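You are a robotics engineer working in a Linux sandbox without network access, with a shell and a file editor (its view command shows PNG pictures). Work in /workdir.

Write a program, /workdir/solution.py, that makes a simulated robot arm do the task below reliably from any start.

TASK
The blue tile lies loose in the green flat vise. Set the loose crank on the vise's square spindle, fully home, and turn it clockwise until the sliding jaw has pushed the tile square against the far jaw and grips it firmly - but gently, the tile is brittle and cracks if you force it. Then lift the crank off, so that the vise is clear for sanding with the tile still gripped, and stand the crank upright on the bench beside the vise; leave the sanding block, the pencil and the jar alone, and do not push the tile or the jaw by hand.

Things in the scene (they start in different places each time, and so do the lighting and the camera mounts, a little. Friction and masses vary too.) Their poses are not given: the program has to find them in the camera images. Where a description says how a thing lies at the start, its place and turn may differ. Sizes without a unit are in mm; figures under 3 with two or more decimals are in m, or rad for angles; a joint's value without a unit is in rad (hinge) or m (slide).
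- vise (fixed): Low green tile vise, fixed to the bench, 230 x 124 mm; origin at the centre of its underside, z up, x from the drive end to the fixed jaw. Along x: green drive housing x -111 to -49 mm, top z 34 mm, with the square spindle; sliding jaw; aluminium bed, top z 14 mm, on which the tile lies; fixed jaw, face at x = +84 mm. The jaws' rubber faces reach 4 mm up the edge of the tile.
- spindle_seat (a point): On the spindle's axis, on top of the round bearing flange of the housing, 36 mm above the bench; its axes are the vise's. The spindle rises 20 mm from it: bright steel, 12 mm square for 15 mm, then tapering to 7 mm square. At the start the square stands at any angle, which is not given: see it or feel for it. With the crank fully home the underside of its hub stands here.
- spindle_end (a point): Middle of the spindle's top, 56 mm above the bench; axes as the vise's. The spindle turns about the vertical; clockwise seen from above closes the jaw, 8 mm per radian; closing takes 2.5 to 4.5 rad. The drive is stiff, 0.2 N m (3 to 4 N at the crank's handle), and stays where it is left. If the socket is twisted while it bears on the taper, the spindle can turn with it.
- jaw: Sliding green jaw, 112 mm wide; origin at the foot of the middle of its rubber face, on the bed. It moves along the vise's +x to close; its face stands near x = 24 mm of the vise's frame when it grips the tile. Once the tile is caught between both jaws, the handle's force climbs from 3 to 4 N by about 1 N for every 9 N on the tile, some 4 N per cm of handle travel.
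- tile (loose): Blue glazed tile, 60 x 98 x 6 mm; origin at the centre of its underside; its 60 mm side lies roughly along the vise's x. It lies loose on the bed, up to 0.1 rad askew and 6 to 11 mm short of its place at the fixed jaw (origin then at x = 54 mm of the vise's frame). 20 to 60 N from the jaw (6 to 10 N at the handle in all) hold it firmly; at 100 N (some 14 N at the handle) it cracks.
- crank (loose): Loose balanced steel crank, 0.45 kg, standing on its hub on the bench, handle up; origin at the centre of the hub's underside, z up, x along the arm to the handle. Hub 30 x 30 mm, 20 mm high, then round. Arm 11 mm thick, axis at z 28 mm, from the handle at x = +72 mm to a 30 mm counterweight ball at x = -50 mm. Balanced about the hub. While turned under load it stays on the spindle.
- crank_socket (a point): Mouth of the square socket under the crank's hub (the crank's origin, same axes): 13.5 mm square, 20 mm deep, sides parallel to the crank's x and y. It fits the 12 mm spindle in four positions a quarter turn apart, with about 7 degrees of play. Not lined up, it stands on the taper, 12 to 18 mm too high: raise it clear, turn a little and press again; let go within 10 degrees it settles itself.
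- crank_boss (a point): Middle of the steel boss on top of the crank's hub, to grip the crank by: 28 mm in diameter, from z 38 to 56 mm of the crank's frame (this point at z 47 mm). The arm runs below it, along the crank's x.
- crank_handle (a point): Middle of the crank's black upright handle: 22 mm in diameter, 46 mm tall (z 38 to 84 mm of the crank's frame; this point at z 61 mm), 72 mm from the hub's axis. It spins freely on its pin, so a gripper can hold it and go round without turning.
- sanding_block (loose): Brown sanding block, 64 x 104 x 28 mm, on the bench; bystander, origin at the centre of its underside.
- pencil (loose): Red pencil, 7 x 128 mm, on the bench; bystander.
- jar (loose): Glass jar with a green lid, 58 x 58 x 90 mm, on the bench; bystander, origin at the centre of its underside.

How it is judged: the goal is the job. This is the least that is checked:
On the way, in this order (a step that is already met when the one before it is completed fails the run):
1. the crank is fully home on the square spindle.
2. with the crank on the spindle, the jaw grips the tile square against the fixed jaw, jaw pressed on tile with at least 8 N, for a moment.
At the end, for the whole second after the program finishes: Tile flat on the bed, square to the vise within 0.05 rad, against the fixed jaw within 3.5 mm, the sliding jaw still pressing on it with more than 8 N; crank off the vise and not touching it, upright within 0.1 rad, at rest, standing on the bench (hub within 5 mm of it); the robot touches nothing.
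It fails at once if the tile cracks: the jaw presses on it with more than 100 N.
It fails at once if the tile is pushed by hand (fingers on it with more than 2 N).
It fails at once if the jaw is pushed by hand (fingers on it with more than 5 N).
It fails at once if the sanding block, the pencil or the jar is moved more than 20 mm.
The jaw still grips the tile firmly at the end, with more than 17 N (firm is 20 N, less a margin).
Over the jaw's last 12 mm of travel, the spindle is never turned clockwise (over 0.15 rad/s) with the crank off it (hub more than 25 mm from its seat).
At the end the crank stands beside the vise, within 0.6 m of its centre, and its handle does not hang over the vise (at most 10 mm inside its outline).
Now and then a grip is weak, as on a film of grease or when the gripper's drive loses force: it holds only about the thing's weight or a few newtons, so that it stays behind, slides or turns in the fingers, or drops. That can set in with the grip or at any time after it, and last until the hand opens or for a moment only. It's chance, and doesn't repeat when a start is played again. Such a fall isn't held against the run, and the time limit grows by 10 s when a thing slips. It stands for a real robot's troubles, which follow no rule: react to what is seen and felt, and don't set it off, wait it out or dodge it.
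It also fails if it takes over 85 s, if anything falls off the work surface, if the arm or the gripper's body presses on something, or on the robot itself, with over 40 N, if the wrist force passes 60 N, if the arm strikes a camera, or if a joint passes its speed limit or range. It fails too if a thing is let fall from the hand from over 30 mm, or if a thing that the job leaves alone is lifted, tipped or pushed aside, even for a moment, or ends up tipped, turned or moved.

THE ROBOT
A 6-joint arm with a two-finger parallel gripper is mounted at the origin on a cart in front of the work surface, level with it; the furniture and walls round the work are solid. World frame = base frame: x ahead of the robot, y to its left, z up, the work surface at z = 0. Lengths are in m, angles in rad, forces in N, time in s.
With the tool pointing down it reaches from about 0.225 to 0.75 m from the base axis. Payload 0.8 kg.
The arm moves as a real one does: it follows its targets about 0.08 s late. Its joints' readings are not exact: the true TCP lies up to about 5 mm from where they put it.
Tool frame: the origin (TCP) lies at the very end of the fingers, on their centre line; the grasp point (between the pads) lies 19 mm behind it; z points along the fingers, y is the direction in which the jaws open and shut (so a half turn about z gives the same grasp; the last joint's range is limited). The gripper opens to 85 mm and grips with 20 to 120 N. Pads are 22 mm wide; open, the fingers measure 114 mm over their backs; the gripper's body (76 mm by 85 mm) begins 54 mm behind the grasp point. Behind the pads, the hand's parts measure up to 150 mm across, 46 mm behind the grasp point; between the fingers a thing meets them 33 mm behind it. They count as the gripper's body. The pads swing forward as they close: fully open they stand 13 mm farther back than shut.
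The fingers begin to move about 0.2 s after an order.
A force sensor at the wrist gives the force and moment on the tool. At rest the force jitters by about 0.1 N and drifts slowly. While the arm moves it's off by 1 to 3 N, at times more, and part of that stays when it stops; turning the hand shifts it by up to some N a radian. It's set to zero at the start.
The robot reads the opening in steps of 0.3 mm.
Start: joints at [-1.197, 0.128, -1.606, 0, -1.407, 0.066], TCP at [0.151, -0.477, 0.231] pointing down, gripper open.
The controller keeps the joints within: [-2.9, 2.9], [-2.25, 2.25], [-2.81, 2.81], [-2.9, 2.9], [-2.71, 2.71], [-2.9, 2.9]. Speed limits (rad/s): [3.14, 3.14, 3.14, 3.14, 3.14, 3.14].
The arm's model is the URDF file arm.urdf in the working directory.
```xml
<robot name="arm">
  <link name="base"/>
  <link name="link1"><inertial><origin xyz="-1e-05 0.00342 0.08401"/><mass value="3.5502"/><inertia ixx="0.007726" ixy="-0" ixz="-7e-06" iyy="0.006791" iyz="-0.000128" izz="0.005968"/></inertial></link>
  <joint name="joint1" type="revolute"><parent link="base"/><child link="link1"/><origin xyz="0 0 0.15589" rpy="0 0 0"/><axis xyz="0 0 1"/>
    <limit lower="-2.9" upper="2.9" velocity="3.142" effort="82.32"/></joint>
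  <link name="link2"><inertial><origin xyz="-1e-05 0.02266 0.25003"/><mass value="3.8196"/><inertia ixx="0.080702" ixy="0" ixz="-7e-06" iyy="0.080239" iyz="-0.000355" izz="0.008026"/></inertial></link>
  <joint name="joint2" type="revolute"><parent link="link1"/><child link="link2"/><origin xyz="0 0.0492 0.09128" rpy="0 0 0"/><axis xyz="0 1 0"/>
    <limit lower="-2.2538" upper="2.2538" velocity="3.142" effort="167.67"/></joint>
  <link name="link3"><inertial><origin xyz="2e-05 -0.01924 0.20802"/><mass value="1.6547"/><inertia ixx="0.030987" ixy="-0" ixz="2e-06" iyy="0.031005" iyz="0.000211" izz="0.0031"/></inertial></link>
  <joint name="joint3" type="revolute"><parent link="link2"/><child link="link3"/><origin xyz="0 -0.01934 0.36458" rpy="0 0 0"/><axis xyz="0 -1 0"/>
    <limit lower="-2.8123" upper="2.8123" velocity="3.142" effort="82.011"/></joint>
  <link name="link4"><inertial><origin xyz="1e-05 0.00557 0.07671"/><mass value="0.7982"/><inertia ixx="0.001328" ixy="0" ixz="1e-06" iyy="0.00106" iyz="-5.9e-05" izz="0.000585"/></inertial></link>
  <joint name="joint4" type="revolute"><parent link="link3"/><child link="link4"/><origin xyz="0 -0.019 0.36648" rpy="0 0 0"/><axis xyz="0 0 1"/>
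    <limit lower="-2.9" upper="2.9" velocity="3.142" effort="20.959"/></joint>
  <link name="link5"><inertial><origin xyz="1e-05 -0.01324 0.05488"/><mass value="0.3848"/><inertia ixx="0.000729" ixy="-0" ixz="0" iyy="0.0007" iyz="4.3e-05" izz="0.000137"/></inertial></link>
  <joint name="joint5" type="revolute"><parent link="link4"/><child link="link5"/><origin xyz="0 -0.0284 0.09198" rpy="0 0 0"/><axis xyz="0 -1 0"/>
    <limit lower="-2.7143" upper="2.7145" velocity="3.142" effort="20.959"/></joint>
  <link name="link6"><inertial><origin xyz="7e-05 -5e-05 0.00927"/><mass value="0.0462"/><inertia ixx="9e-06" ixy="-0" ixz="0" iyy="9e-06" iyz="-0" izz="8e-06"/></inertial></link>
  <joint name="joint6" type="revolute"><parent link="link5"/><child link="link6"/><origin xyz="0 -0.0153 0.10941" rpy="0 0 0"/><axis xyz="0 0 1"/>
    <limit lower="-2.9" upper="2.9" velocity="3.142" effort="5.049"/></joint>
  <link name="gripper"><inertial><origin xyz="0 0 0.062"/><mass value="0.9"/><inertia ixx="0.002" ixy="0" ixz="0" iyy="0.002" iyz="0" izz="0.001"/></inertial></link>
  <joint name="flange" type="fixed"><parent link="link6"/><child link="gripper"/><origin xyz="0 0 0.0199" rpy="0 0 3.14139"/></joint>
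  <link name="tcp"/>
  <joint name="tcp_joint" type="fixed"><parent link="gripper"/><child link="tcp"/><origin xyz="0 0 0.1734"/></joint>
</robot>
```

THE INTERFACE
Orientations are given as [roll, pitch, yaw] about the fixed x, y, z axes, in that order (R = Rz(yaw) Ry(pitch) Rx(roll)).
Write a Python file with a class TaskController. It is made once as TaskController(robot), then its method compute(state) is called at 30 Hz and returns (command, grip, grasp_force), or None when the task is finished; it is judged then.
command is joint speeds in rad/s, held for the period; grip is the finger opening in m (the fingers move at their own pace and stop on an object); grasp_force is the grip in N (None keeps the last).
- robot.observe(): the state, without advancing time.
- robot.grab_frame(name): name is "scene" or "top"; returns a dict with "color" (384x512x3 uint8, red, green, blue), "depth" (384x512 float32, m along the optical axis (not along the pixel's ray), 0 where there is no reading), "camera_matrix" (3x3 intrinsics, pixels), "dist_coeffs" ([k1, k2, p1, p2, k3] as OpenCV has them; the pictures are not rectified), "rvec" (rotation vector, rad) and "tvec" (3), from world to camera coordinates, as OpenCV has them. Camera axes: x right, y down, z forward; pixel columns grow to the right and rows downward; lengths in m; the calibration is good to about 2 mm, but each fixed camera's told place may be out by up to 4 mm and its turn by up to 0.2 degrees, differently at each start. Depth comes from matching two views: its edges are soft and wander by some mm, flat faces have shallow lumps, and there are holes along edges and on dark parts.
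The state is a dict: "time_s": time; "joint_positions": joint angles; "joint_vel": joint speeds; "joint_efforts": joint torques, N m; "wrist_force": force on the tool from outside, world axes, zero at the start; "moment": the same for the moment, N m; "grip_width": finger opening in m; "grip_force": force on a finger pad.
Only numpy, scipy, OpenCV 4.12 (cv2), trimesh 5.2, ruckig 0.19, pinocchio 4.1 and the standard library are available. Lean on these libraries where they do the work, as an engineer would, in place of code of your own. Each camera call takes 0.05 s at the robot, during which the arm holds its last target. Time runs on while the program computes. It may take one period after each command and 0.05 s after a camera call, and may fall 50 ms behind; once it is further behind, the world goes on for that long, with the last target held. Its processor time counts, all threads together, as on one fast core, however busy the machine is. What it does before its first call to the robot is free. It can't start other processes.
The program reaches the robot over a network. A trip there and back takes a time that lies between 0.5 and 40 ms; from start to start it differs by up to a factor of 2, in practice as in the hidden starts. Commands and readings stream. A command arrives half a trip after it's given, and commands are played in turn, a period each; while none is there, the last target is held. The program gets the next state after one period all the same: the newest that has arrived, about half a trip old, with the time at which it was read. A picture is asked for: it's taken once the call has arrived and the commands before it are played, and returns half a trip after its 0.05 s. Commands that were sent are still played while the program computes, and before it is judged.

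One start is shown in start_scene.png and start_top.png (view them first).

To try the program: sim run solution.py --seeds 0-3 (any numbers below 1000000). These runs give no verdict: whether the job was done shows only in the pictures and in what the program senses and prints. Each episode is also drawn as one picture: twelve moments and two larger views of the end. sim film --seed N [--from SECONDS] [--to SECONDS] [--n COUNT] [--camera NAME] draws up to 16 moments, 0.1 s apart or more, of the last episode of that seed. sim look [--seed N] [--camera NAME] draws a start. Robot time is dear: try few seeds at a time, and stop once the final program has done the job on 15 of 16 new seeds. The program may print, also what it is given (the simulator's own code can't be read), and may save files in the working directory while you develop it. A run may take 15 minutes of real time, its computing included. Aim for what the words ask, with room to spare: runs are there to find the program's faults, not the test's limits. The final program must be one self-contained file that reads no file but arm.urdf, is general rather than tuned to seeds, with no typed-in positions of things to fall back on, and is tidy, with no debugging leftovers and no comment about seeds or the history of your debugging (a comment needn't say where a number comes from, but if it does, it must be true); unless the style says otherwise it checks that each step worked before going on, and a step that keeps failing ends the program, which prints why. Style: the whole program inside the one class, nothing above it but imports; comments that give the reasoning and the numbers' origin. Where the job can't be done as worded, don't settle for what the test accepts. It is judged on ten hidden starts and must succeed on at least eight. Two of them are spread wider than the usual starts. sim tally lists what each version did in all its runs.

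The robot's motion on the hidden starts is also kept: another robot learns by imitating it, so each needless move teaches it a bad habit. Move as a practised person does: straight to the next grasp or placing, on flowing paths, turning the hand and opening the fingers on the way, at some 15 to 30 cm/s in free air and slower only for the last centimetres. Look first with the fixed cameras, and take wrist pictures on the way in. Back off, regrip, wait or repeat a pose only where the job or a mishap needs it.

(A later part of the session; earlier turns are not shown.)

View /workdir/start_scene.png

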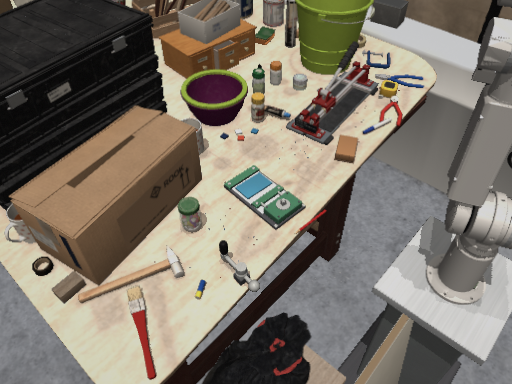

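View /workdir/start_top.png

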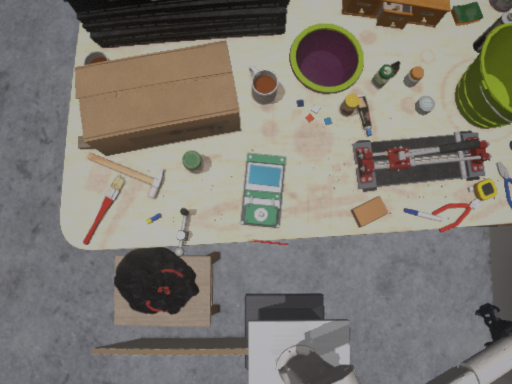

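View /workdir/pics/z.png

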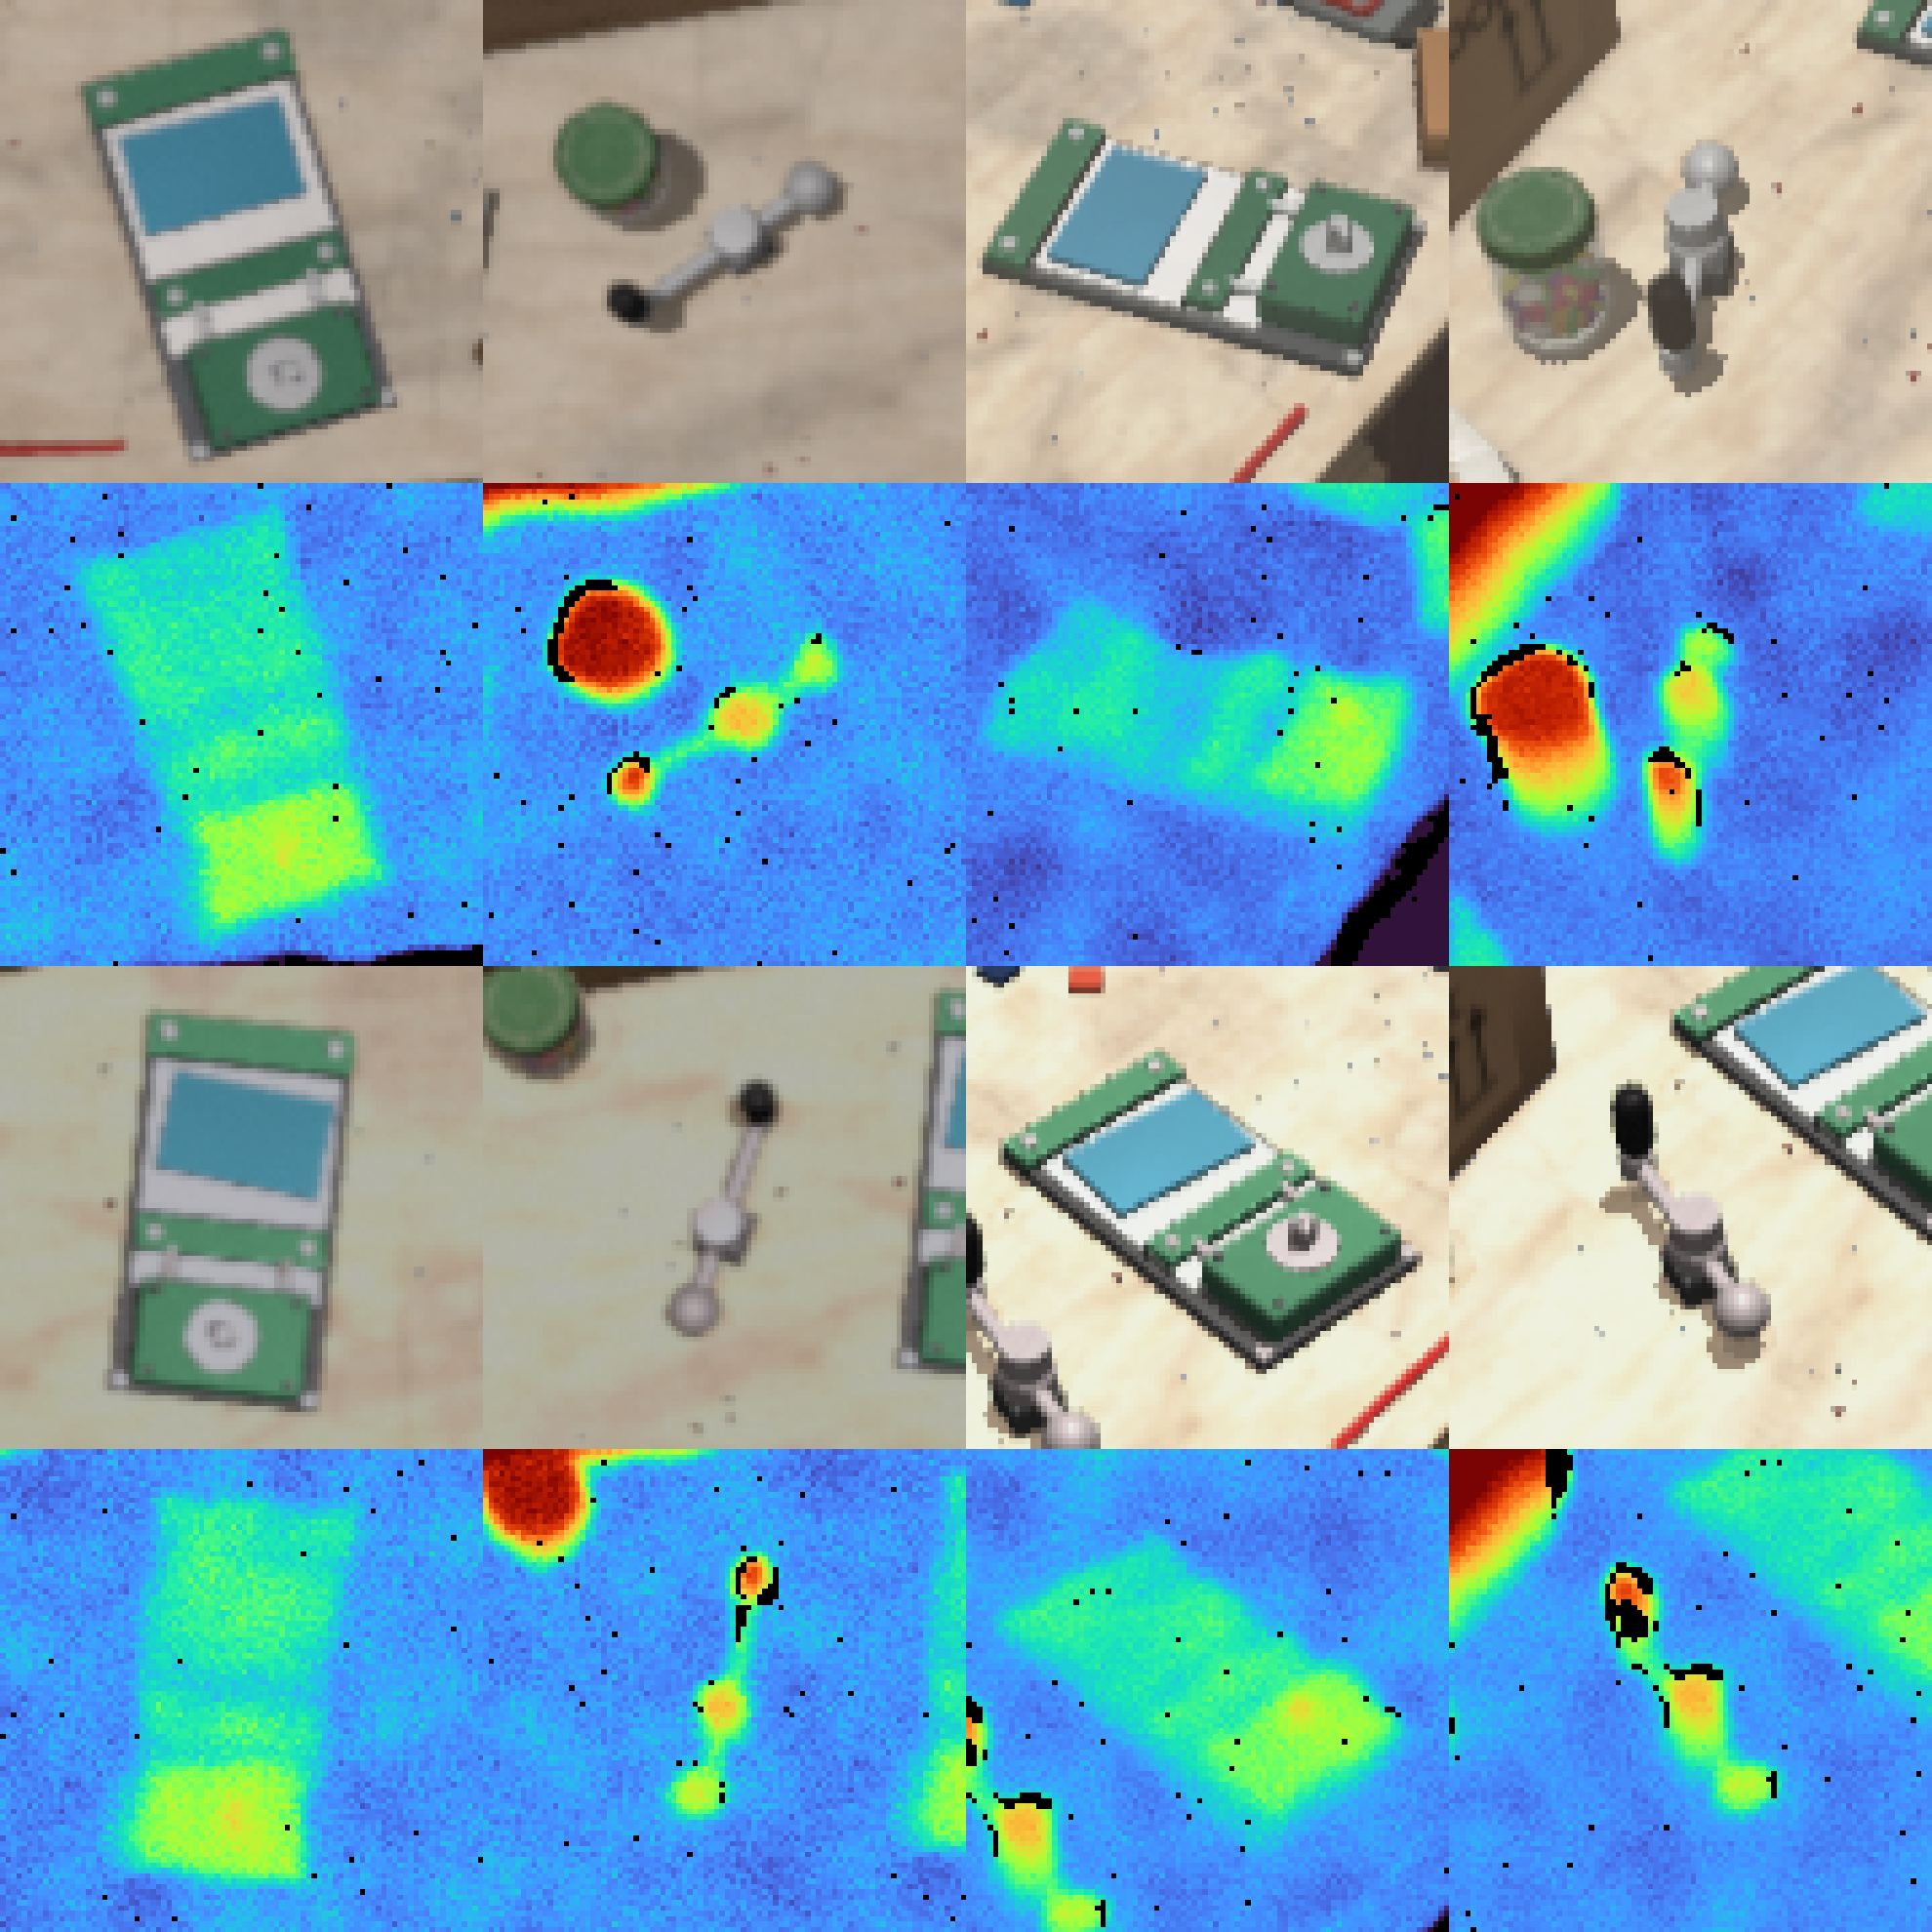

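```bash
cd /workdir; sim look --seed 1 --camera foo; sim look --seed 1; ls pics; cat > v3.py <<'E'
import pickle,numpy as np,cv2
F=[pickle.load(open(f'data/s{i}.pkl','rb'))[0] for i in range(12)]
r=[]
for s,(x,y) in [(1,(242,248)),(4,(225,272)),(6,(244,252)),(7,(224,254))]:
    im=np.mean([f['color'] for f in F[s]['scene']],0).astype(np.uint8)
    r.append(cv2.resize(im[y-22:y+22,x-36:x+36,::-1],None,fx=13,fy=13,interpolation=cv2.INTER_NEAREST))
cv2.imwrite('pics/z.png',np.vstack([np.hstack(r[:2]),np.hstack(r[2:])]))
E
python v3.py
```

View /workdir/pics/z.png

```text
picture: /workdir/pics/look_2.png
all_scene.png
all_top.png
look_2.png
z.png
refused: cameras: scene, top
```

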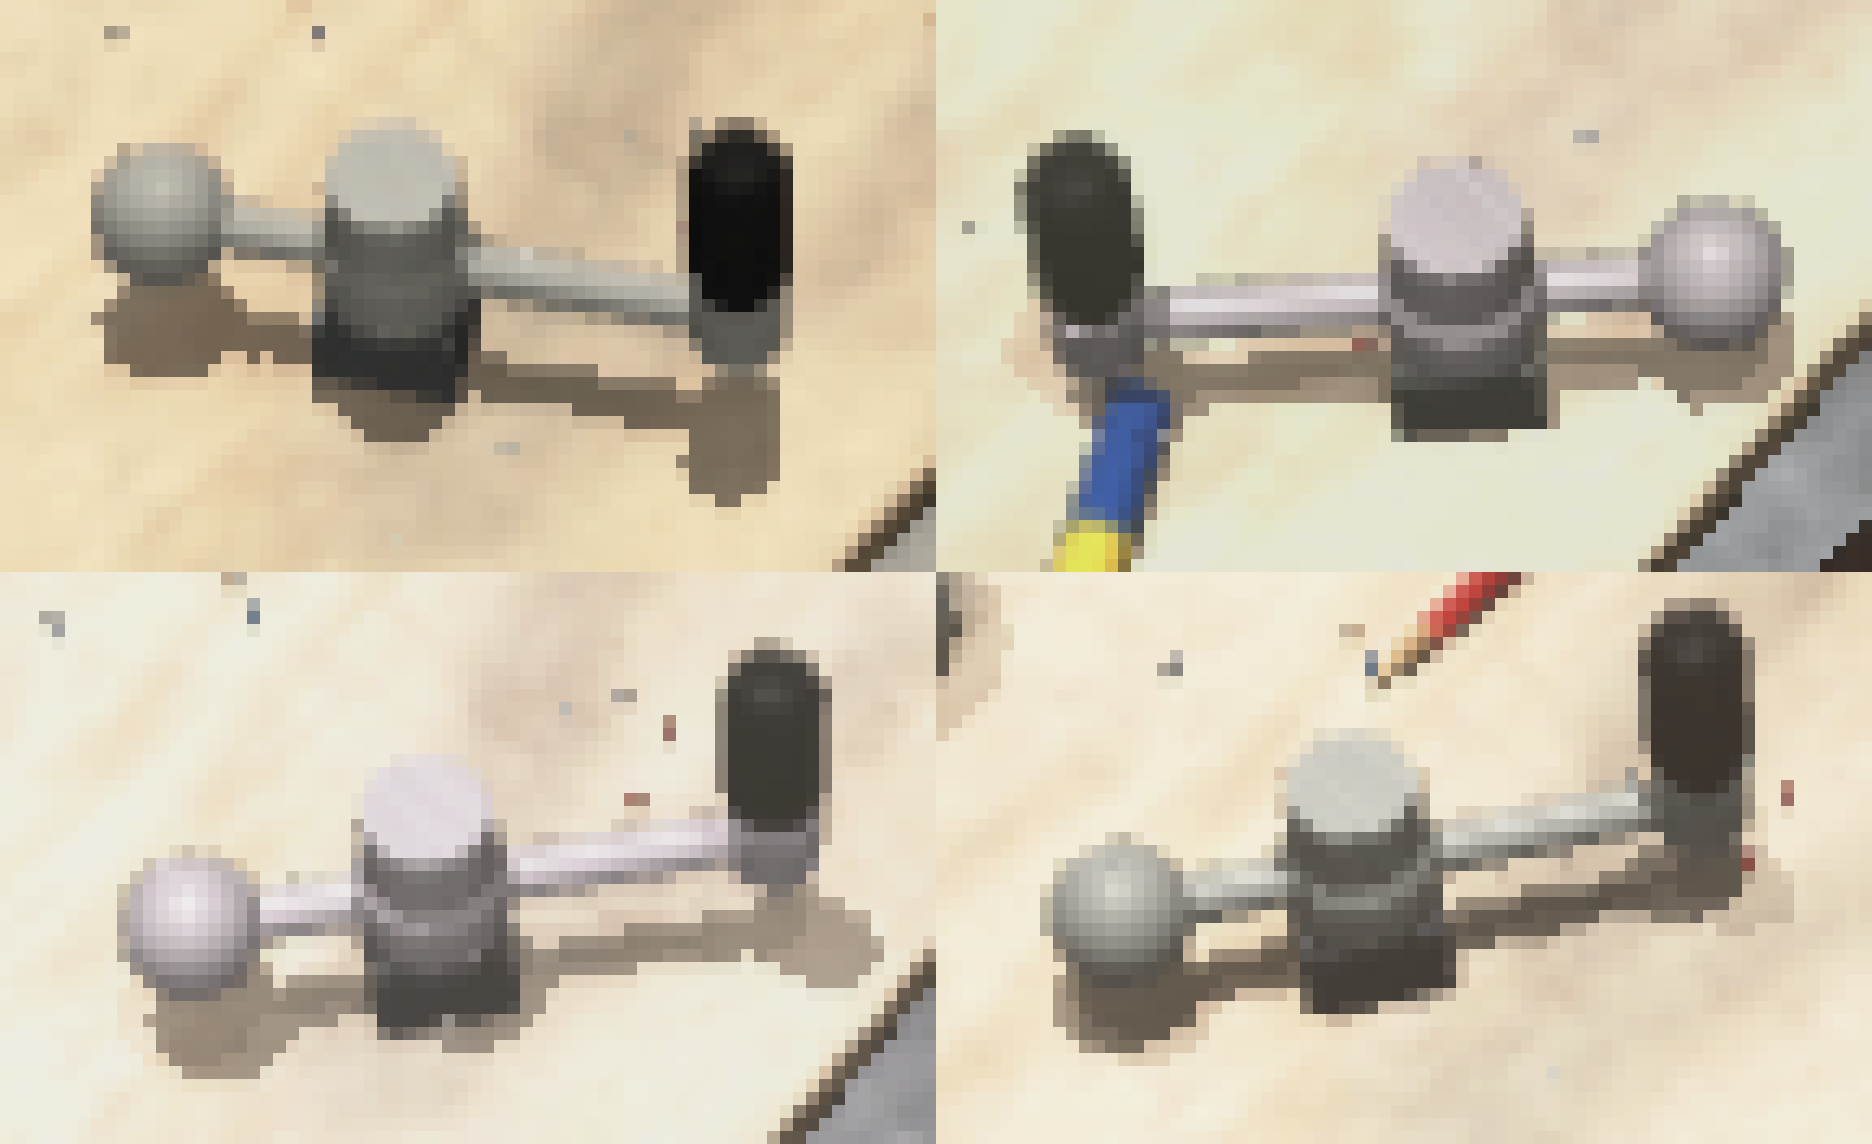

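```bash
cd /workdir; cat > p0.py <<'E'
import pickle,numpy as np,cv2
from scipy import ndimage
np.set_printoptions(precision=4,suppress=True,linewidth=160)
F=[pickle.load(open(f'data/s{i}.pkl','rb'))[0] for i in range(12)]
def proj(f,P):
    R=cv2.Rodrigues(f['rvec'])[0];c=P@R.T+f['tvec'];n=c[...,:2]/c[...,2:]
    r2=(n**2).sum(-1,keepdims=True);n=n*(1+f['dist_coeffs'][0]*r2);K=f['camera_matrix']
    return (n*[K[0,0],K[1,1]]+K[:2,2]).astype(np.float32)
def ortho(f,c,yaw,z,hx,hy,res,img=None):
    X,Y=np.meshgrid(np.arange(-hx,hx+1e-9,res),np.arange(-hy,hy+1e-9,res))
    P=np.dstack([c[0]+np.cos(yaw)*X-np.sin(yaw)*Y,c[1]+np.sin(yaw)*X+np.cos(yaw)*Y,X*0+z])
    return cv2.remap(f['color'] if img is None else img,proj(f,P),None,cv2.INTER_LINEAR),P
if __name__=='__main__':
  acc={}
  for s in range(12):
    for n in('top','scene'):
        f=F[s][n][0]
        im,P=ortho(f,(.55,.1),0,.035,.3,.45,.002)
        h=cv2.cvtColor(im,cv2.COLOR_RGB2HSV)
        g=(h[...,0]>55)&(h[...,0]<88)&(h[...,1]>50)
        holes=ndimage.binary_fill_holes(g)&~g
        l,k=ndimage.label(holes);a=np.bincount(l.ravel());a[0]=0;i=np.argmin(abs(a-320))
        c=P[l==i].mean(0)
        im2,P2=ortho(f,(.55,.1),0,.02,.3,.45,.002);h2=cv2.cvtColor(im2,cv2.COLOR_RGB2HSV)
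        b=(h2[...,0]>90)&(h2[...,0]<110)&(h2[...,1]>60)
        l2,k=ndimage.label(b);a2=np.bincount(l2.ravel());a2[0]=0;t=P2[l2==a2.argmax()].mean(0)
        yaw=np.arctan2(*(t-c)[1::-1])
        print(s,n,c[:2],np.sqrt(a[i]*4/np.pi).round(1),yaw.round(3),np.linalg.norm((t-c)[:2]).round(4),np.median(h[g&(np.linalg.norm(P-c,axis=2)<.04)],0),np.median(h2[l2==a2.argmax()],0))
        for z in(.035,.02):
            acc.setdefault((n,z),[]).append(ortho(f,c[:2]+.08*np.array([np.cos(yaw),np.sin(yaw)]),yaw,z,.13,.08,.00025)[0])
        acc.setdefault(n,[]).append(cv2.resize(cv2.getRectSubPix(f['color'],(21,21),tuple(np.round(proj(f,c)).tolist())),None,fx=15,fy=15,interpolation=0))
  ims=[np.mean(acc[(n,z)],0).astype(np.uint8) for n in('top','scene') for z in(.035,.02)]
  for im in ims: im[::40,::8]=255;im[::8,::40]=255;im[:,520]=0;im[320]=0
  cv2.imwrite('pics/z.png',np.vstack([np.hstack(ims[:2]),np.hstack(ims[2:])])[...,::-1])
  cv2.imwrite('pics/z2.png',np.vstack([np.hstack(acc[n][k:k+6]) for k in(0,6) for n in('top','scene')])[...,::-1])
E
python p0.py
```

View /workdir/pics/z.png

View /workdir/pics/z2.png

```text
0 top [ 0.4768 -0.0081] 22.1 0.309 0.1261 [ 74. 108. 103.] [ 98. 143. 145.]
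0 scene [ 0.4679 -0.0078] 22.8 0.333 0.1251 [ 69.  77. 119.] [ 99. 111. 169.]
1 top [0.5611 0.0116] 21.8 0.264 0.124 [ 70. 102. 117.] [ 97. 138. 135.]
1 scene [0.5649 0.0103] 22.2 0.287 0.1226 [ 68.  96. 136.] [ 96. 126. 166.]
2 top [0.5389 0.0661] 22.3 -0.214 0.1257 [ 73. 109. 104.] [ 98. 141. 149.]
2 scene [0.5328 0.0732] 22.0 -0.196 0.1236 [ 72. 101. 111.] [ 99. 135. 161.]
3 top [0.5204 0.0208] 22.3 0.042 0.1226 [ 76. 103. 126.] [ 99. 145. 147.]
3 scene [0.5238 0.0222] 22.0 0.059 0.122 [ 73. 100. 126.] [ 99. 136. 164.]
4 top [0.5611 0.0135] 22.1 -0.269 0.1248 [ 73. 102. 132.] [ 98. 143. 162.]
4 scene [0.5526 0.0583] 3.0 -0.523 0.155 [ 68.   78.  142.5] [ 98. 116. 182.]
5 top [0.5247 0.0805] 21.9 -0.148 0.1222 [ 73. 104. 135.] [ 97. 138. 154.]
5 scene [0.5302 0.0795] 22.1 -0.123 0.1215 [ 71. 100. 156.] [ 98. 130. 197.]
6 top [0.5543 0.1456] 22.2 -0.056 0.1275 [ 75.  87. 129.] [100. 124. 146.]
6 scene [0.5579 0.1465] 22.6 -0.043 0.1273 [ 72.  81. 153.] [100. 124. 199.]
7 top [0.4634 0.0651] 22.0 -0.106 0.1243 [ 76. 109. 103.] [ 99. 149. 140.]
7 scene [0.4577 0.0672] 22.4 -0.101 0.1223 [ 71.  82. 133.] [ 99. 119. 192.]
8 top [0.5855 0.0571] 22.2 0.16 0.1268 [ 71. 100. 131.] [ 96. 132. 156.]
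8 scene [0.5929 0.0557] 23.4 0.176 0.1266 [ 64.  72. 144.] [ 96. 106. 181.]
9 top [0.5242 0.0513] 21.9 0.228 0.1261 [ 76. 108. 124.] [ 98. 145. 152.]
9 scene [0.5167 0.0535] 21.9 0.241 0.1257 [ 76. 102. 137.] [ 99. 137. 196.]
10 top [ 0.5151 -0.0394] 22.6 -0.262 0.125 [ 72.  84. 120.] [ 98. 132. 146.]
10 scene [0.4993 0.0064] 4.5 -0.511 0.1555 [ 65.  69. 131.] [ 97. 102. 168.]
11 top [0.4453 0.1864] 22.1 -0.224 0.1233 [ 76. 111.  99.] [ 99. 146. 139.]
11 scene [0.4473 0.1869] 21.8 -0.213 0.1215 [ 74. 102. 100.] [ 99. 136. 144.]
```

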